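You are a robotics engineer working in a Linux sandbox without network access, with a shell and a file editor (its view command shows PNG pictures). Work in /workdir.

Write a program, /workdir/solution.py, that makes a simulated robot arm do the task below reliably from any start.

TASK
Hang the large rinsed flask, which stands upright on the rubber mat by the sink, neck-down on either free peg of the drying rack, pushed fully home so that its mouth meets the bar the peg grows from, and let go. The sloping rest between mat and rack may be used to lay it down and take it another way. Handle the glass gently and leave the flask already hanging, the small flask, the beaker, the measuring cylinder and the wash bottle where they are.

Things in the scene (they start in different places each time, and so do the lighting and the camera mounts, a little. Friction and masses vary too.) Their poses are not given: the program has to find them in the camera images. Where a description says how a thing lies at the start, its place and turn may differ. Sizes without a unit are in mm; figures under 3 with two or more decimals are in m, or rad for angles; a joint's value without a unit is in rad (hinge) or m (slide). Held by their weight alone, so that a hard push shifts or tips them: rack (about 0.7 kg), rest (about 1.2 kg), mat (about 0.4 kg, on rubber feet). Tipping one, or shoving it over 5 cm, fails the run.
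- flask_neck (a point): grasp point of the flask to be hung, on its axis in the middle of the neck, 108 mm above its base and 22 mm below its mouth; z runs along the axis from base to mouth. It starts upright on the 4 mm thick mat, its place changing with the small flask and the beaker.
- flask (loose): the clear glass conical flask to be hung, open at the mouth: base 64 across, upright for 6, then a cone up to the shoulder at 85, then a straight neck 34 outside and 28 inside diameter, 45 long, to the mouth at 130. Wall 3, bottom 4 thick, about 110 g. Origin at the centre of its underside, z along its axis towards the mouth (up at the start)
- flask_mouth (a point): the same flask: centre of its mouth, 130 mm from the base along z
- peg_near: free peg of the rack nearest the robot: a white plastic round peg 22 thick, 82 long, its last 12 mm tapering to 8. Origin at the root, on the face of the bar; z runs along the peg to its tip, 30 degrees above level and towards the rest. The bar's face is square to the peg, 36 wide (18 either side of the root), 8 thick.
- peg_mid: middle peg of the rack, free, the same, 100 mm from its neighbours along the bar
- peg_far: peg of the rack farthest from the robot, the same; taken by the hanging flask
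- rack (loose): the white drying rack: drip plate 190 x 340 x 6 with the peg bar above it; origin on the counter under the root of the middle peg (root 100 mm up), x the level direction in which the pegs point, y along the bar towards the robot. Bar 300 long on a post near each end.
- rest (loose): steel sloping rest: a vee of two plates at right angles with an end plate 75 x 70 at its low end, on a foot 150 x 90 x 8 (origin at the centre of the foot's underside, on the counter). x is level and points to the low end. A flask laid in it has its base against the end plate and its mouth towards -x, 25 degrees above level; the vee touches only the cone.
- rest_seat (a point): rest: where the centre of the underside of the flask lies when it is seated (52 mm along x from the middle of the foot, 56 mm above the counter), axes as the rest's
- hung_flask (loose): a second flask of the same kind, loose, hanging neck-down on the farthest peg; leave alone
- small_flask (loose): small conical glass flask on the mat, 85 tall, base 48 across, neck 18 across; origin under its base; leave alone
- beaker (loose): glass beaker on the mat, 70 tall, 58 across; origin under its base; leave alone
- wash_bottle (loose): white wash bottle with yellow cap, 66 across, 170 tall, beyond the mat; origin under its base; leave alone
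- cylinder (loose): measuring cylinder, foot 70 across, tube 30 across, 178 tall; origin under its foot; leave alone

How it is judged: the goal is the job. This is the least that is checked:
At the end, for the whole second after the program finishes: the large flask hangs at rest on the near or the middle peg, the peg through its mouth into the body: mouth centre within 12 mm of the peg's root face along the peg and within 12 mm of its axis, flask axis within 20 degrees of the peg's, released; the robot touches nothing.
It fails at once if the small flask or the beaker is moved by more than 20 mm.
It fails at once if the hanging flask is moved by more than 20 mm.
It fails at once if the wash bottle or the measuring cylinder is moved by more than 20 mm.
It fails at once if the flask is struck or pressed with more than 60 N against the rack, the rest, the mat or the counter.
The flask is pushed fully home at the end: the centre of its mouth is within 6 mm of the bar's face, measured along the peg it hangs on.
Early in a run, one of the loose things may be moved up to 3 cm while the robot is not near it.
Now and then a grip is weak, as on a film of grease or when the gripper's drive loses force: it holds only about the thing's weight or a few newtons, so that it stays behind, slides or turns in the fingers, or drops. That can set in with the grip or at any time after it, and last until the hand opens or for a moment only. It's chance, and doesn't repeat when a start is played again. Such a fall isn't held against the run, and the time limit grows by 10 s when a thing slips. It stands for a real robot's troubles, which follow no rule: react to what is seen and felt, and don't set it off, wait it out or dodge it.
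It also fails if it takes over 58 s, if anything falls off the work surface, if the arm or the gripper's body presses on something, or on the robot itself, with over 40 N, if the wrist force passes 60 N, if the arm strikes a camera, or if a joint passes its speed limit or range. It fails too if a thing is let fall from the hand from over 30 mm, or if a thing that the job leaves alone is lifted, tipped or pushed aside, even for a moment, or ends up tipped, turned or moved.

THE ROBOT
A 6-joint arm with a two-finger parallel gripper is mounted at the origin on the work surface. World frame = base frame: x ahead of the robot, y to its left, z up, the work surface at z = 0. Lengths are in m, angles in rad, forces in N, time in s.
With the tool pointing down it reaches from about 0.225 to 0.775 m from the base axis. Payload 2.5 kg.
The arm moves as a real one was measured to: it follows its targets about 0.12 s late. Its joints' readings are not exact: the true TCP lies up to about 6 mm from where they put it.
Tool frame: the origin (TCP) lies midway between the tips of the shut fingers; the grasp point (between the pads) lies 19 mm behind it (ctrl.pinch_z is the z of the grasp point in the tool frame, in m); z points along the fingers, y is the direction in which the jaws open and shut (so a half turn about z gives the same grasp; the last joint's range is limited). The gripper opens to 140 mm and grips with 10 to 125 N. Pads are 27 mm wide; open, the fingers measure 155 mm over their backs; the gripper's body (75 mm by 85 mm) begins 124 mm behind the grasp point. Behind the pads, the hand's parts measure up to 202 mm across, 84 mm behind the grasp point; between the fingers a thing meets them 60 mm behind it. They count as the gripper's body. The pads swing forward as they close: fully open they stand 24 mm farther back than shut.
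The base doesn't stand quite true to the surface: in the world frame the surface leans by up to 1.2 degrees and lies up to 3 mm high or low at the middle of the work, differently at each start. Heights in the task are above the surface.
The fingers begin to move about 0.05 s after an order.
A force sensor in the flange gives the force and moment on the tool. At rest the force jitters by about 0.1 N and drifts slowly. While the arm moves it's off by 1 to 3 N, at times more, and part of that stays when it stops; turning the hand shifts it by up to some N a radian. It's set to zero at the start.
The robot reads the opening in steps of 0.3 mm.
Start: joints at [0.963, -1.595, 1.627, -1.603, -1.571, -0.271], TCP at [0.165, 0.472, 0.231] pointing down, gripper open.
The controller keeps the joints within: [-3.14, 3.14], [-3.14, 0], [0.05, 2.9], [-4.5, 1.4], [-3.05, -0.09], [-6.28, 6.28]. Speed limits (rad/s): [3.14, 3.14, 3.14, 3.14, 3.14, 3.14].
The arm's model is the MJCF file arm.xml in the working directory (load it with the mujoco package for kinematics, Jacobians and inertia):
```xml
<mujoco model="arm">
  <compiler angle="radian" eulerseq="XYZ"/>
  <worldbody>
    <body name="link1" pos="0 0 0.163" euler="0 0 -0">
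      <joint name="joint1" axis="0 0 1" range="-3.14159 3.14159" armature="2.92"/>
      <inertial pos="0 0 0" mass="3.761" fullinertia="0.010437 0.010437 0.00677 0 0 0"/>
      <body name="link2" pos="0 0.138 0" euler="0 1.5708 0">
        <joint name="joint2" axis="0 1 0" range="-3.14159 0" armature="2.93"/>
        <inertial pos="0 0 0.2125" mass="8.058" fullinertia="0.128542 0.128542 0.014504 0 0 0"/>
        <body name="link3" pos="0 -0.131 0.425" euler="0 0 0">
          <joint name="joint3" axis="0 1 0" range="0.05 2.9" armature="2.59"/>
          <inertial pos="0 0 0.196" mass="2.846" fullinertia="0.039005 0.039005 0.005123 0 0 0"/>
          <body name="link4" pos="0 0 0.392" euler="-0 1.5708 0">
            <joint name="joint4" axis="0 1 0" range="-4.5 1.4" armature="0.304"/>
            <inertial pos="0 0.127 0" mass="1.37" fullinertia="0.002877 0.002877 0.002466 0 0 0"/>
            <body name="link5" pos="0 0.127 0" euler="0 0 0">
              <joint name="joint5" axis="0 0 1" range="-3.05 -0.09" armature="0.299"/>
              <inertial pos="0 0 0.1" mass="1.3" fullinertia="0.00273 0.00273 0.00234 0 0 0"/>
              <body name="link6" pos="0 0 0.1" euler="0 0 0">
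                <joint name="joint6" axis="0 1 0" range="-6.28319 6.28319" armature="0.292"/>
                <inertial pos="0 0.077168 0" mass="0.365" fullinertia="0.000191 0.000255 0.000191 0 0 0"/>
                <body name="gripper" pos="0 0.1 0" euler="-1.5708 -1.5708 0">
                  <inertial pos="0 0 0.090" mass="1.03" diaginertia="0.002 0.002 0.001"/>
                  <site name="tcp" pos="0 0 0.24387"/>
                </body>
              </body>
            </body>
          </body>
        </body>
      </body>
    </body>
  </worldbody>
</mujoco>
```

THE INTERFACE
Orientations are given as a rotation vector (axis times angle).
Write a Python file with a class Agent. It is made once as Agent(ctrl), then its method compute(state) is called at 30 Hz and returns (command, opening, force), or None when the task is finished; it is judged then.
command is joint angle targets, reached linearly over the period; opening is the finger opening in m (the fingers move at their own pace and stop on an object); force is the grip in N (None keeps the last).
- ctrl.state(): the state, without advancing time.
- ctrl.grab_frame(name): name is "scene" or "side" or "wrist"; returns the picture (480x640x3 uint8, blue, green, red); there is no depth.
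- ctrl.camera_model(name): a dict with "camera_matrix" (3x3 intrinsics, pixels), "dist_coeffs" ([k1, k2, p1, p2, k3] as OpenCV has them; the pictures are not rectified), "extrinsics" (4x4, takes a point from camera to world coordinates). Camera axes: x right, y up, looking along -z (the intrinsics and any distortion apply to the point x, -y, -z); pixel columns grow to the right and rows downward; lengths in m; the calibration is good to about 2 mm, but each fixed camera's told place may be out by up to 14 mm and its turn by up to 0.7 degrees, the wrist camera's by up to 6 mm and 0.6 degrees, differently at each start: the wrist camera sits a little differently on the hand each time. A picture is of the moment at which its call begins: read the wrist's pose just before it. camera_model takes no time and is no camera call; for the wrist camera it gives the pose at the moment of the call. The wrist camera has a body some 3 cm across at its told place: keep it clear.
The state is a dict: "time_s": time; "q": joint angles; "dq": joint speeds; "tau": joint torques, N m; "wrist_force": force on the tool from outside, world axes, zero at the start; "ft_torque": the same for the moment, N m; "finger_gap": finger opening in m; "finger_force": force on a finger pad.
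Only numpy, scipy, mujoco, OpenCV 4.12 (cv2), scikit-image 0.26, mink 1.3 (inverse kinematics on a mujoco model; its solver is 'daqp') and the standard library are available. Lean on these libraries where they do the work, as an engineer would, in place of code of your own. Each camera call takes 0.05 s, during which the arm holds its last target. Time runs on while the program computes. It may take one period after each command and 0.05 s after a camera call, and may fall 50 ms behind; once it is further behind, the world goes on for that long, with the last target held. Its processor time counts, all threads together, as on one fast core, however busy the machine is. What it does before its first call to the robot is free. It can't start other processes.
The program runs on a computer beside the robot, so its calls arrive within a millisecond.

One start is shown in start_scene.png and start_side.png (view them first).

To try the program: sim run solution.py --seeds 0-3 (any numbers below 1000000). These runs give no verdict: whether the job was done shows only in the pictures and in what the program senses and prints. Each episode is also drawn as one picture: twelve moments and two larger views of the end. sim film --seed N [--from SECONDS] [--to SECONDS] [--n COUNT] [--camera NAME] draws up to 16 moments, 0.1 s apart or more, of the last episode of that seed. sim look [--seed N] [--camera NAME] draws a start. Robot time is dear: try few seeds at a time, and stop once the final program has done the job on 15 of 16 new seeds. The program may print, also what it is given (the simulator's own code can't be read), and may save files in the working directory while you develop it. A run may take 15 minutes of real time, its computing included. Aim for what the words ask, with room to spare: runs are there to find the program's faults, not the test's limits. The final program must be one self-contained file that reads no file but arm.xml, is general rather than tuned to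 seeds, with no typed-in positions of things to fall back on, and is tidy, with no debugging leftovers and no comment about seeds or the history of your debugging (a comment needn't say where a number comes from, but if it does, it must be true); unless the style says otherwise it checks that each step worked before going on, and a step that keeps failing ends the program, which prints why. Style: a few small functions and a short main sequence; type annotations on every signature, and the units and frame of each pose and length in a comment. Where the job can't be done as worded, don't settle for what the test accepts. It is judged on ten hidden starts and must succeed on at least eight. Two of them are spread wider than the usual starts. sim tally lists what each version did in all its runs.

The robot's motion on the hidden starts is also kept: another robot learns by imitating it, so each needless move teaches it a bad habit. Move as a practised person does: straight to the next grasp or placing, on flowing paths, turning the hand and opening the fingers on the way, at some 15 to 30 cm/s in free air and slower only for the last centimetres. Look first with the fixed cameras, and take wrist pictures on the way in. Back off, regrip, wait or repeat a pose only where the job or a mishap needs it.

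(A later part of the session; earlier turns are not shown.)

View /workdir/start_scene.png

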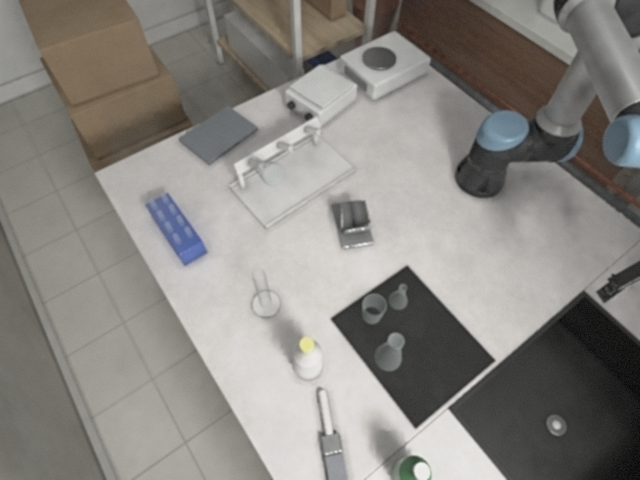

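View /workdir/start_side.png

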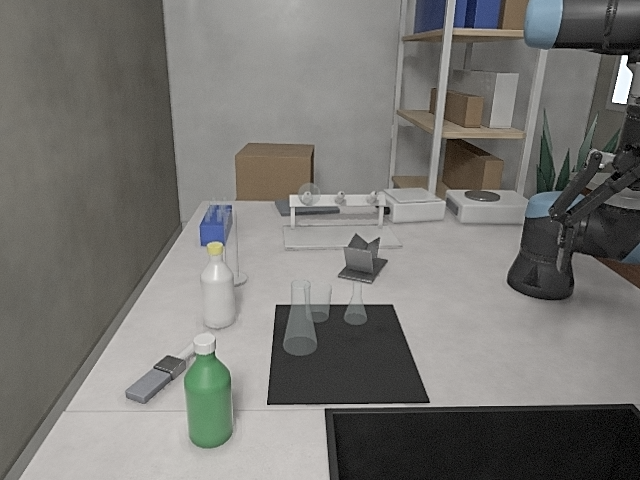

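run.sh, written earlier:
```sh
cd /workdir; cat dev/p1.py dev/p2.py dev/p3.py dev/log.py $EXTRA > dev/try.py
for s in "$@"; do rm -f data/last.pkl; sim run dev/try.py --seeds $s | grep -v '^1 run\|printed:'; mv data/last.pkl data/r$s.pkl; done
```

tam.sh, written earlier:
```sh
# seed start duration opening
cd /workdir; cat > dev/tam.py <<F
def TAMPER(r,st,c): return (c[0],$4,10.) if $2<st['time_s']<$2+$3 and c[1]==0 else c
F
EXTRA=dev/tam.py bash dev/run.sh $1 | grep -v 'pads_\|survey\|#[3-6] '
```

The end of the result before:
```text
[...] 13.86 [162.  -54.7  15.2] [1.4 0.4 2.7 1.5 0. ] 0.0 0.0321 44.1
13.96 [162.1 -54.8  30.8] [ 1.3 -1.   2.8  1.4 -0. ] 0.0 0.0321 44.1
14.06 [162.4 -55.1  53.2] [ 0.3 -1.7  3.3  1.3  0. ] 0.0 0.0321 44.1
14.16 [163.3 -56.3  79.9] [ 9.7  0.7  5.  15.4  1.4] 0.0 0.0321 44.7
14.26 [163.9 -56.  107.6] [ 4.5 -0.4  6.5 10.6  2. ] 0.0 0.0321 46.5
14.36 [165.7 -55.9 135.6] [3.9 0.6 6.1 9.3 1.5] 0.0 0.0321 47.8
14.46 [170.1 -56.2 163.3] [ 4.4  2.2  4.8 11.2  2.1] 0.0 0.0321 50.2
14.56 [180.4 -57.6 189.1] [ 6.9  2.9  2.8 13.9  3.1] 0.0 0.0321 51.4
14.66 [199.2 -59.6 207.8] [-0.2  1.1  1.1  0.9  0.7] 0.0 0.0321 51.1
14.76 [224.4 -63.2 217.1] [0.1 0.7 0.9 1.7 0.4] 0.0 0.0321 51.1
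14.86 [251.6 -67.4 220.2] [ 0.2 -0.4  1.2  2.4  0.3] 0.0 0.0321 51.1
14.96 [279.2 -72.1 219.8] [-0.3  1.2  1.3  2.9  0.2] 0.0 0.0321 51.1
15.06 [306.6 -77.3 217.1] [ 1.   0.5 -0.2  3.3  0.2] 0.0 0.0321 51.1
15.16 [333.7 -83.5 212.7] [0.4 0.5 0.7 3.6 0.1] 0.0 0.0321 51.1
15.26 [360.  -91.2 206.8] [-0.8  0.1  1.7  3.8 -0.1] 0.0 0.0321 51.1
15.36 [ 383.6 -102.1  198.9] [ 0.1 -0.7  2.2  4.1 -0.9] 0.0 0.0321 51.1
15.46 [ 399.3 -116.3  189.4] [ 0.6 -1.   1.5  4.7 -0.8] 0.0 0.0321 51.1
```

```bash
cd /workdir; python - <<'E'
s=open('dev/t16.py').read()
a=s.index("        v.gradient=v.gradient*2")
s=s[:a]+'''        strong=np.uint8((norm(v.gradient,axis=2)>7.5)&(cv2.dilate(v.grey,np.ones((5,5)))>.75*np.percentile(v.grey,80)))
        v.gradient=v.gradient*2*(1-cv2.dilate(strong,np.ones((5,5))))[...,None];R=[]
        im=np.float32(v.im);tint=cv2.GaussianBlur((im[...,0]+im[...,1])/2-im[...,2],(0,0),1.5)
        for k,s0,f in cands(v,c):
            T=[]
            for dr in (-.007,.007):
                _,a,b,_,_=project(v,lambda e:flanks(e,[(z,r+dr) for z,r in FLASK_PROFILE],(12,12)),f[None]);T.append(sample(tint,a,b)[0])
            P=np.array([match([v],part(j),f[None])[0] for j in range(4)]);R.append((match([v],rough_outline,f[None])[0],P.min(),P.mean(),k,s0,f,np.median((T[0]-T[1]).reshape(4,-1),1).round(1)))
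        R.sort(key=lambda r:-r[0]-r[1]);print(s)
        for r in R[:2]: print('   rough %.2f min %.2f mean %.2f rank %d (%.2f)'%r[:5],r[5][:3,3],r[5][:3,2].round(1),r[6])
'''
open('dev/t17.py','w').write(s)
E
python dev/t17.py
```

```text
f14
   rough 0.46 min 0.60 mean 0.75 rank 4 (0.34) [0.6961 0.0677 0.0365] [-0.3 -1.  -0.1] [0.8 0.7 0.5 0.4]
   rough 0.49 min 0.53 mean 0.74 rank 1 (0.40) [0.691  0.0633 0.0363] [-0.2 -1.  -0.1] [0.9 0.6 0.4 0.5]
f14
   rough 0.40 min 0.56 mean 0.68 rank 0 (0.41) [0.7007 0.0581 0.0352] [-0.3 -0.9 -0.1] [1.1 1.  0.6 0.5]
   rough 0.38 min 0.57 mean 0.66 rank 9 (0.32) [0.7178 0.0745 0.0365] [-0.4 -0.9 -0.1] [0.9 1.2 1.  0.6]
f14
   rough 0.48 min 0.57 mean 0.76 rank 0 (0.44) [0.7068 0.0659 0.0386] [-0.4 -0.9 -0.1] [0.9 1.1 0.6 0.3]
   rough 0.47 min 0.53 mean 0.71 rank 4 (0.33) [0.7167 0.0594 0.0345] [-0.5 -0.9 -0.1] [0.8 1.1 0.6 0.4]
g14
   rough 0.65 min 0.84 mean 0.90 rank 0 (0.50) [0.1088 0.0257 0.0373] [ 0.6 -0.8 -0.1] [4.  4.  3.9 3.9]
   rough 0.47 min 0.52 mean 0.73 rank 1 (0.40) [0.7076 0.1096 0.0358] [-0.2 -1.  -0.1] [0.8 1.2 1.  1. ]
g14
   rough 0.44 min 0.49 mean 0.63 rank 3 (0.34) [0.4542 0.0151 0.0356] [ 0.2 -1.  -0.1] [-0.2  1.  -0.5  2.6]
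   rough 0.54 min 0.29 mean 0.58 rank 1 (0.37) [0.511  0.1765 0.0353] [ 0.6 -0.8 -0.1] [4.3 4.  2.  1.4]
f18
   rough 0.54 min 0.65 mean 0.74 rank 0 (0.41) [ 0.1052 -0.0268  0.0355] [ 0.  -1.  -0.1] [4.5 3.5 4.1 3.8]
   rough 0.38 min 0.61 mean 0.67 rank 14 (0.27) [0.1057 0.0021 0.0406] [ 0.  -1.  -0.1] [2.4 1.6 4.3 3.7]
f18
   rough 0.57 min 0.73 mean 0.81 rank 0 (0.38) [ 0.1053 -0.0268  0.0352] [ 0.  -1.  -0.1] [4.3 3.3 4.3 3.7]
   rough 0.34 min 0.53 mean 0.74 rank 14 (0.29) [ 0.1079 -0.0124  0.0364] [ 0.  -1.  -0.1] [4.2 2.1 4.3 3.4]
f18
   rough 0.38 min 0.35 mean 0.57 rank 14 (0.25) [0.6955 0.0972 0.0363] [-0.1 -1.  -0.1] [ 1.8  0.5 -0.4  1. ]
   rough 0.34 min 0.33 mean 0.48 rank 10 (0.26) [ 0.392  -0.0577  0.0373] [-0.7 -0.7 -0.1] [-3.6  2.2 -0.5  1.7]
f19
   rough 0.48 min 0.59 mean 0.71 rank 0 (0.42) [ 0.4569 -0.1203  0.036 ] [-0.6 -0.8 -0.1] [3.1 4.1 4.3 4.4]
   rough 0.40 min 0.54 mean 0.65 rank 6 (0.31) [ 0.5652 -0.0896  0.036 ] [-1.  -0.2 -0.1] [-0.4 -5.8 -0.2  0.1]
f19
   rough 0.46 min 0.60 mean 0.68 rank 0 (0.38) [ 0.4593 -0.1326  0.0323] [-0.6 -0.8 -0.1] [3.8 3.4 3.7 3.5]
   rough 0.35 min 0.31 mean 0.60 rank 8 (0.29) [ 0.5576 -0.089   0.0348] [-1.  -0.2 -0.1] [-0.4 -6.  -0.5  0.5]
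f19
   rough 0.42 min 0.25 mean 0.53 rank 1 (0.32) [0.4635 0.3691 0.035 ] [ 0.9 -0.5 -0.1] [5.9 1.6 5.9 3.5]
   rough 0.44 min 0.21 mean 0.48 rank 0 (0.38) [0.442  0.3751 0.0022] [-0. -0.  1.] [-0.1 -3.6  2.5 -1.5]
15
   rough 0.91 min 0.95 mean 0.97 rank 0 (0.76) [0.5363 0.2251 0.0099] [-0. -0.  1.] [1.8 1.  1.9 1.5]
   rough 0.60 min 0.82 mean 0.91 rank 3 (0.24) [0.5437 0.2155 0.0032] [-0. -0.  1.] [1.8 1.1 2.3 2.1]
Traceback (most recent call last):
  File "/workdir/dev/t17.py", line 27, in <module>
    im=np.float32(v.im);tint=cv2.GaussianBlur((im[...,0]+im[...,1])/2-im[...,2],(0,0),1.5)
                  ^^^^
AttributeError: 'View' object has no attribute 'im'
```

```bash
cd /workdir; PYTHONPATH=dev python - <<'E'
from ed import *
rep('''    """A rectified grey picture and''','''    """A picture, its rectified edges, and''')
rep('''        self.matrix, self.camera = model["camera_matrix"], camera
        grey = cv2.cvtColor(picture.astype(np.float32), cv2.COLOR_BGR2GRAY)
        self.grey = cv2.GaussianBlur(cv2.undistort(grey, self.matrix, model["dist_coeffs"]), (0, 0), 0.8)
''','''        self.picture, self.camera = np.float32(picture), camera
        self.matrix, self.distortion = model["camera_matrix"], model["dist_coeffs"]
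        self.grey = self.rectified(cv2.cvtColor(self.picture, cv2.COLOR_BGR2GRAY))
''')
rep("    def hide(",'''    def rectified(self, image: Array) -> Array:
        return cv2.GaussianBlur(cv2.undistort(image, self.matrix, self.distortion), (0, 0), 0.8)

    def hide(''')
rep("def on_dark_ground",'''def glass_tint(view: View, flask: Pose) -> float:
    """How much more blue-green it is just inside the flask's sides than outside, in grey levels."""
    tint = view.rectified(view.picture @ np.float32((0.5, 0.5, -1)))
    levels = []
    for margin in (-0.007, 0.007):
        sides = partial(flanks, profile=[(z, r + margin) for z, r in FLASK_PROFILE], counts=(12, 12))
        levels.append(sample(tint, *project(view, sides, flask[None])[1:3]))
    return np.median((levels[0] - levels[1]).reshape(4, -1), axis=1).min()


def on_dark_ground''')
rep("from itertools","from functools import partial\nfrom itertools")
rep('''        scores = match([view], rough_outline, np.array(found))
        if scores.max() > 0.54:''','''        tints = np.clip([glass_tint(view, flask) for flask in found], 0, 3.5)
        scores = match([view], rough_outline, np.array(found)) + 0.08 * tints
        if scores.max() > 0.64:''')
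rep("        # Corners of one half","        view.gradient *= np.sqrt(frames)  # with less noise, fainter edges count\n        # Corners of one half")
rep("        if score > 0.3:\n            views.append(view)","        if score > (0.22 if scene.touched else 0.3):\n            views.append(view)")
save()
E
cat > dev/t18.py <<'E'
from v2 import *
for s in ('f14','g14','f18','f19','15','17','d12','d13','d15'):
    L=load(s)
    if 'fallen' in L:
        J=[]
        for i,c,g in L['fallen'][:3]: v=VV(L,i);v.gradient=2*g;J.append((v,c))
    else: r,v=masked(L,-2);J=[(look_past_rack(r,Scene(L['rack'],None,None),4),L['centre'])]
    print(s,[None if (f:=find_fallen(v,c)) is None else f[:3,3].round(3) for v,c in J])
E
python dev/t18.py; bash dev/tam.sh 19 7.6 .4 0.036;  bash dev/tam.sh 20 7.5 .6 0.0344
```

```text
f14 [None, None, None]
g14 [array([0.108, 0.025, 0.036]), array([0.525, 0.156, 0.007])]
f18 [array([ 0.105, -0.027,  0.036]), array([ 0.105, -0.027,  0.035]), None]
f19 [array([ 0.456, -0.124,  0.038]), array([ 0.457, -0.124,  0.039]), None]
15 [array([0.536, 0.225, 0.01 ])]
17 [array([0.505, 0.18 , 0.012])]
d12 [None]
d13 [array([0.496, 0.143, 0.041])]
d15 [None]
seed 19: ran (49.38 s, 2.53 s of it while the program computed)
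  peaks (forces smoothed over 0.04 s; joint_speed as a share of its limit): {'wrist_N': 24.29, 'joint_speed': 0.55}
    6.76 #7 pegs_ 0.41 [ 528.6 -270.5    9. ] x[ 9.2 56.6  0. ] z[-0.2  0.  57.3]
    7.10 #8 pegs_ 0.77 [ 528.5 -285.6   -0. ] x[ 6.9 56.9  0.1] z[-0.  -0.1 57.3]
    7.56 #9 pegs_ 0.80 [ 528.9 -286.    -0. ] x[ 7.4 56.8 -0. ] z[-0.6  0.1 57.3]
    PUSH 0.4s [ 0.  -0.  84.8]
    At 8.1 s: the flask slipped out of the fingers.
    GAP None -0.15 -30.0
    FALLEN #11 0.52 [ 458.4 -115.1   39.4] x[  4.9   6.3 -56.7] z[-35.2 -44.5  -8. ]
    15.15 #12 flask 0.39 [ 458.2 -110.4   42. ] x[  5.2   6.8 -56.7] z[-34.8 -44.7  -8.6]
    15.40 #13 flask 0.51 [ 458.4 -110.4   40.6] x[  4.8   6.2 -56.8] z[-34.9 -44.7  -7.9]
    15.72 #14 flask 0.49 [ 457.9 -110.5   40.7] x[  4.5   5.8 -56.8] z[-34.9 -44.9  -7.3]
    At 16.2 s: the hand bumped into something.
    FALLEN #15 0.53 [ 479.2 -138.2   38.1] x[  4.6   7.2 -56.7] z[-29.7 -48.2  -8.5]
    21.59 #16 flask 0.45 [ 478.8 -131.4   34.4] x[  4.7   7.4 -56.6] z[-28.9 -48.7  -8.8]
    21.84 #17 flask 0.43 [ 478.8 -130.8   41.1] x[  4.    6.3 -56.8] z[-29.3 -48.6  -7.5]
    22.12 #18 flask 0.46 [ 478.6 -130.4   41. ] x[  3.9   6.1 -56.8] z[-29.3 -48.7  -7.2]
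    24.71 #19 HOLD [-106.9    0.    47.2] x[19.1  0.  54. ] z[ 54.   -0.  -19.1] 20 False
    At 24.7 s: the flask has shifted in the fingers.
    25.06 #20 HOLD [-117.9    0.    44.1] x[16.3  0.  54.9] z[ 54.9  -0.  -16.3] 17 False
    28.48 #21 HOLD [-130.5    0.    55.5] x[19.1  0.  54. ] z[ 54.   -0.  -19.1] 20 False
    FALLEN #22 0.92 [475.  229.1   7.3] x[57.1  4.6  0.2] z[-0.2 -0.3 57.3]
    37.20 #23 flask 0.81 [473.1 232.9  13.8] x[57.1  4.6  0.7] z[-0.6 -0.6 57.3]
    37.45 #24 flask 0.87 [474.7 231.7   9.5] x[57.1  4.6  0.9] z[-0.9 -0.5 57.3]
    37.77 #25 flask 0.72 [474.3 232.    8.8] x[57.1  4.6  0.8] z[-0.8 -0.4 57.3]
    41.55 #26 pegs_ 0.12 [ 557.3 -313.4   -2.2] x[ 4.8 57.1 -0. ] z[-0.6  0.1 57.3]
    41.85 #27 pegs_ 0.26 [ 488.8 -271.5  -10.5] x[ 4.6 57.1 -0. ] z[-0.6  0.1 57.3]
    42.33 #28 pegs_ 0.33 [ 491.3 -280.4  -10.1] x[ 2.5 57.2 -0.3] z[-0.8  0.3 57.3]
    At 42.3 s: the wrist camera does not find the pegs.
    42.95 #30 pegs_ 0.52 [ 494.3 -277.5   -7.9] x[-0.4 57.3 -0.2] z[-0.8  0.2 57.3]
    43.10 #31 pegs_ 0.53 [ 494.2 -277.6   -7.9] x[-0.7 57.3 -0. ] z[-0.8  0.  57.3]
    43.38 #32 pegs_ 0.44 [ 497.4 -274.   -10.9] x[-1.7 57.3  0. ] z[-0.9 -0.  57.3]
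    PUSH 4.4s [ -0.   -0.  -12.2]
    At 48.1 s: the flask does not slide home.
    Stopped: the flask is not hung after 5 attempts.
seed 19 drawn, picture: /workdir/pics/film_44_19.png
seed 20: ran (40.77 s, 5.6 s of it while the program computed)
  peaks (forces smoothed over 0.04 s; joint_speed as a share of its limit): {'wrist_N': 41.05, 'joint_speed': 0.64}
    6.95 #7 pegs_ 0.71 [ 438.6 -382.3    3.8] x[ 0.2 57.3  0.2] z[-0.3 -0.2 57.3]
    7.26 #8 pegs_ 0.80 [ 439.3 -381.2    3.7] x[ 0.3 57.3  0.7] z[-0.7 -0.7 57.3]
    7.61 #9 pegs_ 0.80 [ 439.9 -380.5    3.8] x[ 0.6 57.3  1.1] z[-1.1 -1.1 57.3]
    PUSH 0.3s [-0.   0.  85.7]
    At 8.2 s: the flask slipped out of the fingers.
    GAP None -0.04 -31.1
    FALLEN #11 0.58 [ 341.4 -404.7   37.8] x[ -0.   -8.8 -56.6] z[ 0.6 56.6 -8.8]
    16.51 #12 flask 0.35 [ 341.9 -413.9   37.3] x[  0.   -8.1 -56.7] z[ 1.2 56.7 -8.1]
    16.93 #13 flask 0.39 [ 341.9 -413.6   37. ] x[ -0.   -8.4 -56.7] z[ 1.3 56.7 -8.4]
    17.27 #14 flask 0.40 [ 344.8 -420.    31.8] x[ -0.   -9.2 -56.6] z[ 1.5 56.5 -9.2]
    At 17.8 s: the hand bumped into something.
    FALLEN #15 0.53 [ 346.3 -398.2   40.2] x[ -0.3  -6.9 -56.9] z[ 1.6 56.9 -6.9]
    26.07 #16 flask 0.34 [ 343.  -413.6   39.6] x[ -0.3  -9.  -56.6] z[ 1.  56.6 -9. ]
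    26.55 #17 flask 0.39 [ 343.4 -414.3   38. ] x[ -0.4 -10.9 -56.2] z[  1.   56.2 -10.9]
    26.93 #18 flask 0.43 [ 347.5 -416.4   36.7] x[ -0.4 -10.9 -56.3] z[  0.8  56.2 -10.9]
    At 27.6 s: the hand bumped into something.
    FALLEN none 19
    FALLEN none 20
    FALLEN none 21
    Stopped: the flask is nowhere to be seen.
seed 20 drawn, picture: /workdir/pics/film_45_20.png
```

```bash
cd /workdir; python dev/fz.py 19 15.9 16.5; python dev/fz.py 19 22.3 24 3; python dev/fz.py 20 17.5 18; python -c "
import sys
sys.path.insert(0,'dev')
from v import *
I=[]
for s,ids in ((19,(14,18,20,28,32)),(20,(14,))):
  L=load(s);I+=[draw(VV(L,*f[1][-1]),[(globals()[f[0]],f[3])],1,(640,480),(320,240)) for f in {f[1][-1][0]:f for f in L['fits'] if f[1][-1][0] in ids}.values()]
sheet(I,3,'pics/a.png')"
```

View /workdir/pics/a.png

```text
15.93 [ 397.  -191.2   39.6] [0. 0. 0. 0. 0.] 0.07 0.07 0.0
15.97 [ 396.8 -190.3   36.7] [ 1.7  5.1 -2.1  0.7  3.5] 0.07 0.07 0.0
16.00 [ 396.9 -189.6   34.2] [0.4 4.9 2.7 0.8 3.9] 0.07 0.07 0.0
16.03 [ 397.  -189.1   31.8] [-0.2  4.9  2.7  0.6  3.6] 0.07 0.07 0.0
16.07 [ 397.2 -188.7   29.7] [-1.1  3.5  4.  -0.6  2.5] 0.07 0.07 0.0
16.10 [ 397.5 -188.3   27.7] [-1.7  3.   3.7 -1.   2.3] 0.07 0.07 0.0
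16.13 [ 397.7 -188.    26. ] [-1.1  3.1  3.6 -1.   2.2] 0.07 0.07 0.0
16.17 [ 397.9 -187.7   24.3] [-1.2  3.   3.6 -1.   2.2] 0.07 0.07 0.0
16.20 [ 398.1 -187.5   22.8] [-1.1  3.2  3.9 -0.9  2.2] 0.07 0.07 0.0
16.23 [ 398.3 -187.2   21.4] [-0.7  3.3  3.9 -0.8  2.3] 0.14 0.07 0.0
16.27 [ 398.6 -187.1   20.3] [-0.8  3.9  3.9 -0.6  2.4] 0.14 0.07 0.0
16.30 [ 399.  -186.9   19.4] [-0.8  4.1  4.7 -0.7  2.7] 0.14 0.0723 0.0
16.33 [ 399.1 -186.7   18.8] [3.4 4.2 6.2 3.4 3.1] 0.14 0.08 0.0
16.37 [ 399.3 -186.7   18.4] [3.2 4.5 5.5 3.2 3.1] 0.14 0.0882 0.0
16.40 [ 399.5 -186.7   18.2] [3.  4.5 5.3 3.  2.9] 0.14 0.0965 0.0
16.43 [ 399.6 -186.7   18.1] [3.2 4.9 5.7 3.3 3.4] 0.14 0.1049 0.0
16.47 [ 399.6 -186.7   18.1] [3.  4.5 5.6 3.2 3.2] 0.14 0.1132 0.0
22.38 [ 426.8 -217.2   37.5] [0. 0. 0. 0. 0.] 0.07 0.07 0.0
22.48 [ 427.4 -215.7   30.6] [0.4 1.  1.  0.1 0.7] 0.07 0.07 0.0
22.57 [ 428.1 -214.5   25.2] [-3.6  1.1  0.5 -4.3  0.1] 0.07 0.07 0.0
22.68 [ 428.7 -213.7   21. ] [-3.2  0.6  0.2 -3.7 -0.2] 0.07 0.07 0.0
22.77 [ 429.  -213.1   17.9] [-1.  -0.7  2.2 -0.9 -1.2] 0.0505 0.0676 0.0
22.88 [ 429.  -213.    16.6] [-0.9 -0.6  2.  -0.8 -1.1] 0.04 0.0488 0.0
22.98 [ 429.  -213.    16.4] [-1.  -0.8  1.6 -0.8 -1.5] 0.034 0.0387 0.1
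23.07 [ 429.1 -213.    16.4] [-1.9 -0.2 -2.3 -2.7 -0.2] 0.028 0.0334 23.6
23.18 [ 429.2 -213.1   16.6] [-2.1  0.4 -2.4 -3.   0.2] 0.0 0.0321 43.3
23.27 [ 429.2 -213.1   16.6] [-2.   0.3 -2.3 -3.   0.2] 0.0 0.0321 43.3
23.38 [ 429.1 -213.    17. ] [-0.6 -0.6  2.8 -0.4 -1.4] 0.0 0.0321 43.5
23.48 [ 428.8 -212.8   21.3] [ 0.1 -1.5  3.4  0.4 -1.1] 0.0 0.0318 43.5
23.57 [ 428.8 -212.8   32.3] [ 1.9 -0.5  5.4  0.5 -1.1] 0.0 0.0318 43.5
23.68 [ 428.9 -212.9   50.1] [ 1.1 -0.   4.5  0.5 -1.1] 0.0 0.0318 43.5
23.77 [ 429.1 -213.    74.5] [-0.1 -0.4  3.   0.4 -1.1] 0.0 0.0318 43.5
23.88 [ 429.3 -212.9  101.9] [ 0.2 -0.1  3.4  0.2 -1. ] 0.0 0.0318 43.5
23.98 [ 429.5 -211.7  129.9] [-1.3 -0.6  2.6  0.1 -1. ] 0.0 0.0318 43.6
17.52 [ 346.2 -317.9   26.1] [0. 0. 0. 0. 0.] 0.07 0.07 0.0
17.56 [ 346.5 -319.1   22.9] [ 0.1  0.4 -1.1 -0.   0. ] 0.07 0.07 0.0
17.59 [ 346.8 -320.1   20.1] [ 0.2  0.6  0.2  0.1 -0.1] 0.07 0.07 0.0
17.62 [ 347.  -320.9   17.6] [-0.1  0.6 -0.3  0.  -0.1] 0.07 0.07 0.0
17.66 [ 347.1 -321.6   15.5] [ 0.3  0.  -1.1  0.  -0.1] 0.07 0.07 0.0
17.69 [ 347.2 -322.2   13.6] [ 0.3  0.3 -0.6  0.  -0.1] 0.07 0.07 0.0
17.73 [ 347.2 -322.6   11.8] [ 0.3 -0.5 -2.   0.1 -0.1] 0.07 0.07 1.2
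17.76 [ 347.6 -323.3   10.8] [ -2.2  -5.2 -30.1  -1.7  -4. ] 0.07 0.07 14.1
17.79 [ 348.1 -324.5   10.4] [ -5.6  -6.6 -40.3  -6.5  -5.1] 0.07 0.07 19.4
17.82 [ 348.5 -325.5   10.2] [ -8.6  -7.2 -49.  -10.4  -5.9] 0.14 0.07 24.5
17.86 [ 348.6 -325.7   10.9] [ -7.3  -0.7 -18.  -10.3   0.5] 0.14 0.07 10.3
17.89 [ 348.  -324.8   11.8] [ 0.8  0.1  0.6  0.3 -0.6] 0.14 0.0723 0.1
17.93 [ 347.5 -323.7   12.6] [ 0.9  0.  -0.6  0.4 -0.3] 0.14 0.08 0.0
17.96 [ 347.4 -323.4   13.6] [ 0.2  0.1 -1.3  0.1 -0.3] 0.14 0.0882 0.0
17.99 [ 347.4 -323.2   14.3] [ 0.3 -0.  -0.7 -0.  -0.3] 0.14 0.0965 0.0
```

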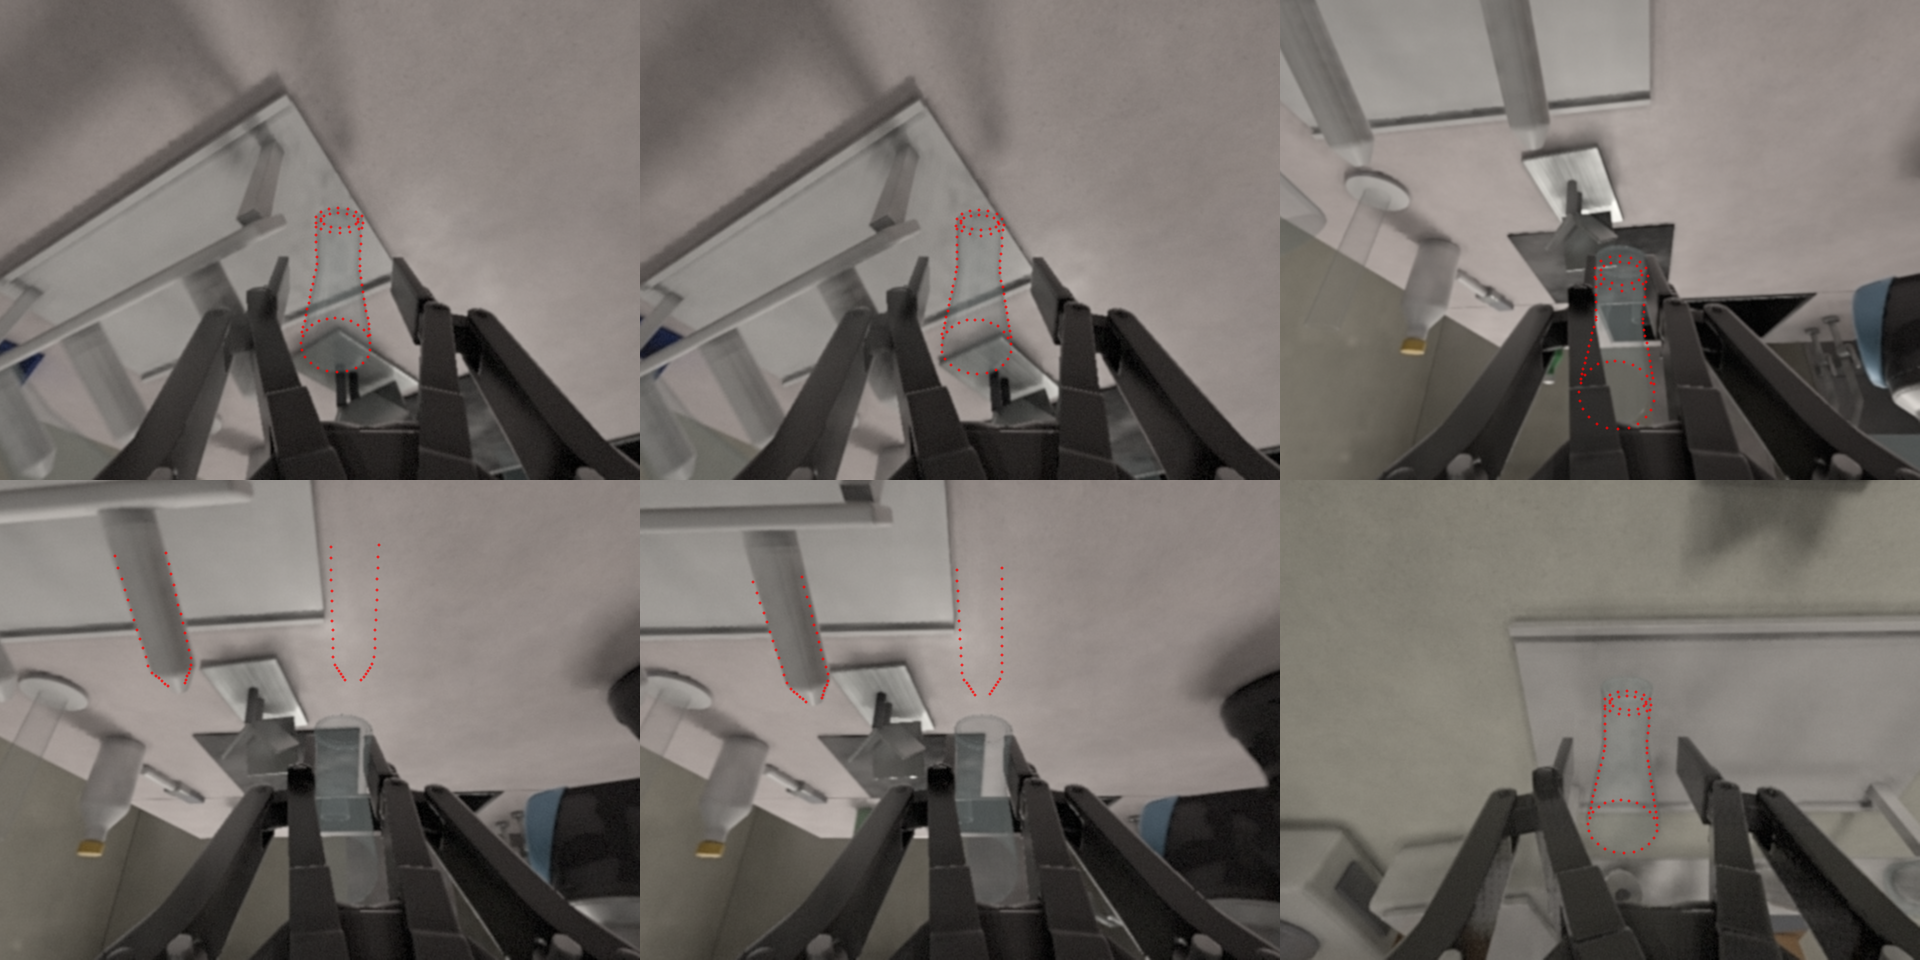

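```bash
cd /workdir; PYTHONPATH=dev python - <<'E'
from ed import *
rep("    def fingers(",'''    def lower(self, distance: float) -> Steps:
        """Go down slowly by at most this distance, and stop on touching something."""
        yield from self.wait(0.2)
        free = self.state["wrist_force"][2]
        for _ in range(round(distance / 0.0004)):
            yield from self.step(pose(-0.0004 * Z) @ self.target)
            if self.state["wrist_force"][2] > free + 1.8:
                yield from self.step(pose(0.0015 * Z) @ self.hand())
                return

    def fingers(''')
rep('''    yield from robot.wait(0.2)
    free = robot.state["wrist_force"][2]
    for _ in range(60):
        yield from robot.step(pose(-0.0005 * Z) @ robot.target)
        if robot.state["wrist_force"][2] > free + 1.6:
            break
    yield from robot.step(robot.hand())
''','''    yield from robot.lower(0.03)
''')
rep("fingertips kept off the counter.","or a little above a low neck.")
rep("return hand @ pose(-0.006 * Z) if hand[2, 3] < 0.05 else hand","return pose(0.015 * Z) @ hand if hand[2, 3] < 0.05 else hand")
rep('''    yield from robot.follow(path)
    scene.flask = facing''','''    yield from robot.follow(path)
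    if not standing:
        yield from robot.lower(0.012)
    scene.flask = facing''')
rep("    arrive = (Z - goal",'''    if rack_in_the_way(scene.rack, goal):
        raise Failure("the flask has come to lie where the rack is in the hand's way")
    arrive = (Z - goal''')
rep("def reach_for_neck",'''def rack_in_the_way(rack: Pose, hand: Pose) -> bool:
    """Whether the open hand would meet a peg or the bar on its way down to this pose."""
    pegs = [line(*apply(peg_on_rack(side), np.outer((0, PEG_LENGTH), Z)), 8) for side in (-1, 0, 1)]
    points = apply(rack, join(*pegs, line((0, -0.15, PEG_HEIGHT), (0, 0.15, PEG_HEIGHT), 30))[0][0])
    x, y, z = apply(inv(hand), points - np.arange(0, 0.06, 0.01)[:, None, None] * (Z - hand[:3, 2])).T
    half_width = np.interp(z, (-0.08, -0.04), (0.09, 0.055))
    return bool(np.any((z < 0.03) & (np.abs(x) < 0.033) & (np.abs(y) < half_width)))


def reach_for_neck''')
rep('''    robot.opening = WIDE_OPEN
    yield from robot.wait(0.2)
''','''    robot.opening = OPENING
    yield from robot.wait(0.2)
''')
rep('''        yield from robot.follow(Path(robot.target, lookout, leave=rise, spin=robot.unwinding()))
''','''        path = Path(robot.target, lookout, leave=rise, spin=robot.unwinding())
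        yield from robot.follow(path, 0.05)
        robot.opening = WIDE_OPEN  # for a clear view
        yield from robot.follow(path)
''')
rep("if score > 0.45:","if score > 0.55:")
rep("if norm((goal - robot.target)[:3, 3]) > 0.1:","if norm((goal - robot.target)[:3, 3]) > 0.1 or norm(turn_between(robot.target, goal)) > 0.4:")
save()
E
bash dev/tam.sh 20 7.5 .6 0.0344; bash dev/tam.sh 21 10.0 .6 0.04
```

```text
seed 20: ran (15.95 s, 2.15 s of it while the program computed)
  peaks (forces smoothed over 0.04 s; joint_speed as a share of its limit): {'wrist_N': 3.01, 'joint_speed': 0.64}
    6.84 #7 pegs_ 0.71 [ 438.5 -382.4    3.9] x[ 0.1 57.3  0.2] z[-0.2 -0.2 57.3]
    7.19 #8 pegs_ 0.80 [ 439.2 -381.3    3.7] x[ 0.2 57.3  0.6] z[-0.6 -0.6 57.3]
    7.60 #9 pegs_ 0.80 [ 439.7 -380.4    3.7] x[ 0.4 57.3  1.1] z[-0.9 -1.1 57.3]
    PUSH 0.3s [-0.   0.  85.7]
    At 8.2 s: the flask slipped out of the fingers.
    GAP None -0.03 -31.1
    FALLEN #11 0.56 [ 337.2 -410.2   35.8] x[ -0.8  -8.  -56.7] z[ 6.9 56.3 -8. ]
    Stopped: the flask has come to lie where the rack is in the hand's way.
seed 20 drawn, picture: /workdir/pics/film_46_20.png
seed 21: ran (25.47 s, 1.03 s of it while the program computed)
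  peaks (forces smoothed over 0.04 s; joint_speed as a share of its limit): {'wrist_N': 2.8, 'joint_speed': 0.57}
    At 4.7 s: the flask slipped out of the fingers.
    FALLEN #7 0.76 [556.  209.1   5.6] x[57.1 -4.6 -0.1] z[ 0.2  0.4 57.3]
    8.53 #8 flask 0.71 [554.9 210.4  10.3] x[57.1 -4.6 -1. ] z[ 1.   0.5 57.3]
    8.78 #9 flask 0.66 [555.4 209.9   9.1] x[57.1 -4.6 -1.5] z[ 1.5  0.3 57.3]
    9.09 #10 flask 0.62 [556.3 209.5   7.9] x[57.1 -4.6 -1.7] z[ 1.7  0.1 57.3]
    At 10.2 s: the fingers did not close on the neck.
    FALLEN #11 0.76 [554.1 211.4   7.3] x[57.1 -4.6 -0.2] z[ 0.2  0.3 57.3]
    14.24 #12 flask 0.71 [554.5 210.4  10.9] x[57.1 -4.6 -1. ] z[ 1.   0.5 57.3]
    14.46 #13 flask 0.66 [554.9 209.8   9.4] x[57.1 -4.6 -1.5] z[ 1.5  0.2 57.3]
    14.78 #14 flask 0.61 [555.9 209.2   8. ] x[57.1 -4.6 -1.8] z[ 1.8  0.1 57.3]
    18.52 #15 pegs_ 0.78 [ 539.4 -326.5    6.8] x[ 1.3 57.3 -0.1] z[-0.   0.1 57.3]
    18.87 #16 pegs_ 0.89 [ 539.6 -327.2    7.1] x[ 1.6 57.3 -0.4] z[-0.2  0.4 57.3]
    19.27 #17 pegs_ 0.87 [ 539.5 -327.8    7.4] x[ 1.7 57.3 -0.6] z[-0.3  0.6 57.3]
    PUSH 2.9s [-0. -0.  0.]
    GAP 1.5 0.41 -22.4
    The flask hangs on the near peg, its mouth about 1 mm from the bar.
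seed 21 drawn, picture: /workdir/pics/film_47_21.png
```

```bash
cd /workdir; cat > dev/short.py <<'E'
_p2=push_home;ONCE=[1]
def push_home(r,s):
    if ONCE:
        ONCE.pop()
        for c in _p2(r,s):
            yield c
            if mouth_on_peg(s.rack,r.target@s.held)[2]<.022: break
        yield from r.wait(.3)
    else: yield from _p2(r,s)
E
EXTRA=dev/short.py bash dev/run.sh 22 | grep -v 'pads_\|survey\|#[3-6] '; bash dev/tam.sh 23 6.5 .2 0.036
```

```text
seed 22: ran (18.0 s, 0.3 s of it while the program computed)
  peaks (forces smoothed over 0.04 s; joint_speed as a share of its limit): {'wrist_N': 8.5, 'joint_speed': 0.6}
    6.68 #7 pegs_ 0.46 [ 491.8 -383.7    3.6] x[ 0.5 57.3  0.1] z[ 0.2 -0.1 57.3]
    6.97 #8 pegs_ 0.80 [ 491.6 -383.5    3. ] x[ 1.2 57.3  0.2] z[-0.  -0.2 57.3]
    7.42 #9 pegs_ 0.76 [ 491.8 -383.1    3.1] x[ 1.7 57.3  0.5] z[-0.5 -0.5 57.3]
    PUSH 1.9s [ 0.   0.  21.9]
    GAP 21.0 0.52 -23.5
    At 11.4 s: the flask does not hang against the bar.
    GAP 21.0 0.51 -23.5
    PUSH 1.4s [-0. -0.  0.]
    GAP 1.0 0.52 -23.5
    The flask hangs on the near peg, its mouth about 1 mm from the bar.
seed 22 drawn, picture: /workdir/pics/film_48_22.png
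seed 23: ran (12.75 s, 1.45 s of it while the program computed)
  peaks (forces smoothed over 0.04 s; joint_speed as a share of its limit): {'wrist_N': 2.08, 'joint_speed': 0.56}
    6.77 #7 HOLD [67.3 -0.  98.2] x[ 48.1  -0.  -31.2] z[-31.2   0.  -48.1] 123 False
    At 6.8 s: the flask has shifted in the fingers.
    7.12 #8 HOLD [-103.   -0.    3.] x[ 0.  -0.  57.3] z[57.3  0.  -0. ] 0 True
    7.27 #9 pegs_ 0.69 [ 519.  -336.1    6.2] x[ 7.8 56.8  0.2] z[ 0.  -0.2 57.3]
    At 7.4 s: the flask slipped out of the fingers.
    FALLEN #10 0.60 [ 449.7 -106.6   31.8] x[  0.3   7.4 -56.8] z[ -3.9 -56.7  -7.4]
    Stopped: the flask has come to lie where the rack is in the hand's way.
seed 23 drawn, picture: /workdir/pics/film_49_23.png
```

```bash
cd /workdir; PYTHONPATH=dev python - <<'E'
from ed import *
rep('''    strayed = standing and norm((scene.flask - scene.spot)[:2, 3]) > 0.06
    dip, reach = STEEP_DIP if strayed else DIP, 0.01 if scene.touched else 0.05
''','''    dip, reach = choose_dip(scene), 0.01 if scene.touched else 0.05
''')
rep('''    if rack_in_the_way(scene.rack, goal):
        raise Failure("the flask has come to lie where the rack is in the hand's way")
''','')
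rep("def reach_for_neck",'''def choose_dip(scene: Scene) -> float:
    """A lean of the fingers with which the flask can be both reached and hung."""
    if scene.flask[2, 2] < 0.9:
        dips = (DIP, 0.0, STEEP_DIP)
    else:  # away from the flask's spot, the rest may be under the hand
        dips = (DIP if norm((scene.flask - scene.spot)[:2, 3]) < 0.06 else STEEP_DIP,)
    for dip in dips:
        if not rack_in_the_way(scene.rack, grasp_pose(scene.flask, dip)):
            return dip
    raise Failure("the flask has come to rest where the rack is in the hand's way")


def reach_for_neck''')
rep("DIP = np.radians(15)  # lean of the fingers towards the flask's base\nSTEEP_DIP = np.radians(24)  # for a flask standing off its spot, where the rest may be under the hand","DIP, STEEP_DIP = np.radians([15, 24])  # usual and largest lean of the fingertips towards the base")
rep("np.arange(0, 145, 1.5)","np.arange(-6, 145, 1.5)")
rep("np.abs(x) < 0.033","np.abs(x) < 0.028")
save()
E
bash dev/tam.sh 23 6.5 .2 0.036
```

```text
seed 23: ran (17.61 s, 2.61 s of it while the program computed)
  peaks (forces smoothed over 0.04 s; joint_speed as a share of its limit): {'wrist_N': 2.06, 'joint_speed': 0.56}
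    6.78 #7 HOLD [36.1 -0.  85.7] x[ 53.5  -0.  -20.5] z[-20.5   0.  -53.5] 111 False
    At 6.8 s: the flask has shifted in the fingers.
    7.13 #8 HOLD [-100.9   -0.    -4.9] x[-4.5 -0.  57.1] z[57.1  0.   4.5] -5 True
    7.28 #9 pegs_ 0.76 [ 518.5 -336.9    6.6] x[ 9.2 56.6 -0.1] z[-0.3  0.2 57.3]
    At 7.5 s: the flask slipped out of the fingers.
    FALLEN none 10
    FALLEN none 11
    FALLEN none 12
    Stopped: the flask is nowhere to be seen.
seed 23 drawn, picture: /workdir/pics/film_50_23.png
```

```bash
cd /workdir; cp data/r23.pkl data/rf23.pkl; python dev/t15.py 23; python dev/fz.py 23 6.4 7.7 2
```

View /workdir/pics/a.png

```text
[ 0.4363 -0.1371  0.2205]
[ 0.4439 -0.1727  0.0056]
[0.443  0.2803 0.0049]
6.45 [439.4 -75.5 195.7] [0. 0. 0. 0. 0.] 0.0 0.0315 44.1
6.52 [438.9 -89.3 193.3] [ 1.4  0.6 -0.   0.4 -0.2] 0.036 0.0315 44.1
6.58 [ 438.2 -103.2  190.4] [ 2.  -1.  -0.9  0.5 -0.3] 0.036 0.0339 3.5
6.65 [ 437.3 -117.   186.8] [-0.1  1.2 -0.3  0.4 -1.1] 0.036 0.036 0.5
6.72 [ 436.3 -130.4  182.5] [ 0.6 -2.2 -0.3  0.2 -0.8] 0.0 0.036 0.0
6.78 [ 435.1 -142.3  177.8] [ 1.4 -0.6 -1.7  0.4 -1. ] 0.0 0.0337 0.0
6.90 [ 433.5 -156.   171.6] [ 2.  -0.9 -1.1  0.9 -0.9] 0.0 0.0053 0.0
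6.97 [ 433.2 -158.1  170.7] [ 1.2 -0.5 -0.6  0.3 -0.9] 0.0 0.0 0.0
7.03 [ 433.1 -158.7  170.4] [ 1.1 -0.6 -0.2  0.  -0.9] 0.0 0.0 0.0
7.10 [ 433.1 -158.9  170.4] [ 0.8 -0.6 -0.5 -0.1 -0.9] 0.0 0.0 0.0
7.47 [ 433.1 -159.   170.4] [ 0.5 -0.5 -0.2 -0.1 -0.8] 0.07 0.0 0.0
7.53 [ 433.3 -159.4  170.4] [ 0.7 -0.8 -0.2  0.  -0.9] 0.07 0.0024 0.0
7.60 [ 433.4 -159.9  170.4] [ 0.9 -0.6 -0.4  0.  -0.9] 0.07 0.0183 0.0
7.67 [ 433.5 -160.1  170.3] [ 0.6 -0.5 -0.5 -0.  -0.9] 0.07 0.035 0.0
```

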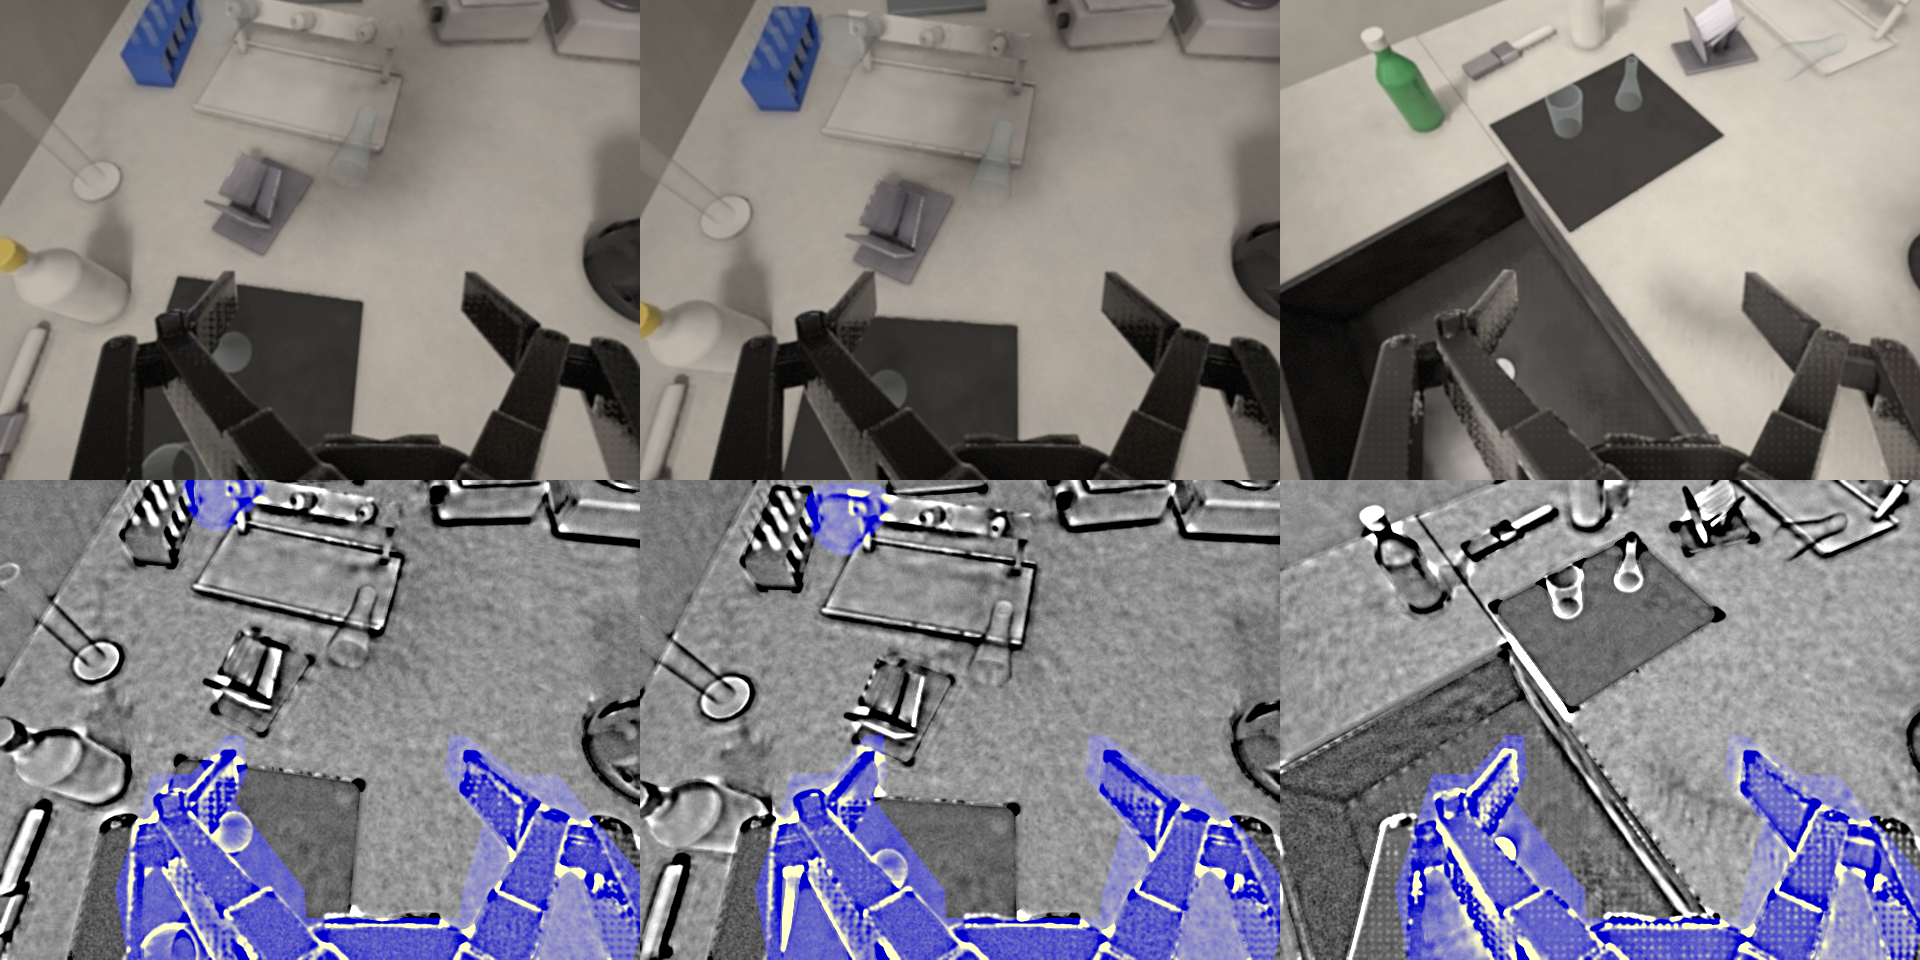

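```bash
cd /workdir; PYTHONPATH=dev python - <<'E'
from ed import *
rep("    def hide(",'''    @cached_property
    def tint(self) -> Array:
        """How much more blue-green each pixel is than its surroundings, as glass is, in grey levels."""
        tint = self.rectified(self.picture @ np.float32((0.5, 0.5, -1)))
        return tint - cv2.blur(tint, (121, 121))

    def hide(''')
rep("import partial","import cached_property, partial")
rep('''How much more blue-green it is just inside the flask's sides than outside, in grey levels."""
    tint = view.rectified(view.picture @ np.float32((0.5, 0.5, -1)))
''','''The least step in tint across any of the flask's four side lines."""
''')
rep("sample(tint, *project(view, sides","sample(view.tint, *project(view, sides")
rep('''        scores, found = match([view], rough_outline, poses, 1.8), []
        for _ in range(8):''','''        _, u, v, _, _ = project(view, lambda eyes: line(0 * Z, FLASK_LENGTH * Z, 4), poses)
        poses = poses[np.argsort(nearest(view.tint, u, v).min(1))[-len(poses) // 25:]]  # the glassiest
        scores, found = match([view], rough_outline, poses, 1.8), []
        for _ in range(12):''')
rep("dark[np.int32(v).clip(0, 479), np.int32(u).clip(0, 639)]","nearest(dark, u, v)")
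rep("def project(",'''def nearest(image: Array, u: Array, v: Array) -> Array:
    return map_coordinates(image, (v, u), order=0)


def project(''')
rep("from scipy.spatial","from scipy.ndimage import map_coordinates\nfrom scipy.spatial")
rep('''    robot.opening = OPENING
    yield from robot.wait(0.2)
''','''    yield from robot.fingers(OPENING, 0.25)
''')
rep('''    if scene.held is not None and robot.grips_neck():''','''    yield from robot.wait(0.2)
    if scene.held is not None and robot.grips_neck():''')
rep('''sits in the fingers."""
    yield from robot.wait(0.3)''','''sits in the fingers."""
    yield from robot.wait(0.15)''')
save()
E
sed -i "s/'f19',/'f19','f23',/; s/v.gradient=2\*g/v.gradient=(1 if s=='f23' else 2)*g/" dev/t18.py; time python dev/t18.py; bash dev/tam.sh 23 6.5 .2 0.036
```

```text
f14 [None, None, None]
g14 [array([0.108, 0.025, 0.036]), array([0.525, 0.156, 0.007])]
f18 [None, None, None]
f19 [array([ 0.456, -0.124,  0.038]), array([ 0.457, -0.124,  0.039]), None]
f23 [array([ 0.425, -0.094,  0.034]), array([ 0.426, -0.073,  0.035]), None]
15 [array([0.536, 0.225, 0.01 ])]
17 [array([0.505, 0.18 , 0.012])]
d12 [None]
d13 [array([0.496, 0.143, 0.041])]
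d15 [None]
seed 23: ran (20.17 s, 0.96 s of it while the program computed)
  peaks (forces smoothed over 0.04 s; joint_speed as a share of its limit): {'wrist_N': 2.74, 'joint_speed': 0.6}
    At 4.7 s: the flask slipped out of the fingers.
    FALLEN #7 0.93 [439.5 281.    5.4] x[57.1 -4.6 -0.1] z[ 0.1  0.2 57.3]
    8.72 #8 flask 0.87 [439.9 280.9   7. ] x[57.1 -4.6 -0.1] z[ 0.2  0.4 57.3]
    8.97 #9 flask 0.83 [440.4 280.8   6.7] x[57.1 -4.6 -0.2] z[ 0.2  0.5 57.3]
    9.29 #10 flask 0.80 [440.9 280.8   6.7] x[57.1 -4.6 -0.3] z[ 0.3  0.5 57.3]
    13.14 #11 pegs_ 0.49 [ 516.5 -338.5    6.2] x[ 9.8 56.5 -0. ] z[-0.1  0.  57.3]
    13.47 #12 pegs_ 0.80 [ 518.7 -337.5    6.8] x[ 9.  56.6 -0.1] z[-0.6  0.2 57.3]
    13.98 #13 pegs_ 0.81 [ 519.9 -337.     7.1] x[ 8.9 56.6 -0.1] z[-1.   0.3 57.3]
    PUSH 2.8s [0. 0. 0.]
    GAP 3.0 0.43 -22.9
    The flask hangs on the near peg, its mouth about 3 mm from the bar.
seed 23 drawn, picture: /workdir/pics/film_51_23.png

real	0m13.057s
user	0m12.909s
sys	0m0.634s
```

```bash
cd /workdir; sed -i 's|-len(poses) // 25:|-len(poses) // 7:|; s/0.01 if scene.touched/0.02 if scene.touched/' solution.py; python dev/t18.py; bash dev/tam.sh 23 6.5 .2 0.036
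```

```text
f14 [None, None, None]
g14 [array([0.108, 0.025, 0.036]), array([0.526, 0.155, 0.005])]
f18 [array([ 0.106, -0.027,  0.036]), None, None]
f19 [array([ 0.456, -0.124,  0.038]), array([ 0.457, -0.124,  0.039]), None]
f23 [array([ 0.425, -0.094,  0.034]), None, None]
15 [array([0.536, 0.225, 0.01 ])]
17 [array([0.505, 0.18 , 0.012])]
d12 [None]
d13 [array([0.496, 0.143, 0.041])]
d15 [None]
seed 23: stopped at 21.81 s: the force at the wrist passed 60 N (21.81 s, 1.57 s of it while the program computed)
  peaks (forces smoothed over 0.04 s; joint_speed as a share of its limit): {'wrist_N': 60.09, 'joint_speed': 0.57}
    At 6.8 s: the flask slipped out of the fingers.
    FALLEN #7 0.52 [ 452.4 -123.8    2.6] x[57.3 -0.   0.1] z[-0.1 -0.1 57.3]
    11.42 #8 flask 0.29 [ 457.1 -137.9  -12.2] x[57.3 -0.   0.2] z[-0.2 -0.2 57.3]
    11.67 #9 flask 0.25 [ 457.3 -141.   -17.4] x[57.3  0.  -0.3] z[ 0.3 -0.4 57.3]
    11.98 #10 flask 0.22 [ 456.7 -137.7  -14.8] x[57.3  0.  -0.4] z[ 0.4 -0.2 57.3]
    At 13.1 s: the fingers did not close on the neck.
    FALLEN #11 0.52 [449.8 -93.6  31.9] x[ -1.3   7.3 -56.8] z[  9.9 -55.9  -7.5]
    18.47 #12 flask 0.32 [445.7 -87.3  21.9] x[ -1.3   7.2 -56.8] z[  9.1 -56.1  -7.3]
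    18.72 #13 flask 0.39 [444.4 -80.4  28.5] x[ -1.3   7.1 -56.8] z[  9.4 -56.1  -7.2]
    19.03 #14 flask 0.46 [448.4 -89.   37.9] x[ -0.8   4.6 -57.1] z[  9.6 -56.3  -4.6]
    At 21.6 s: the hand bumped into something.
seed 23 drawn, picture: /workdir/pics/film_52_23.png
```

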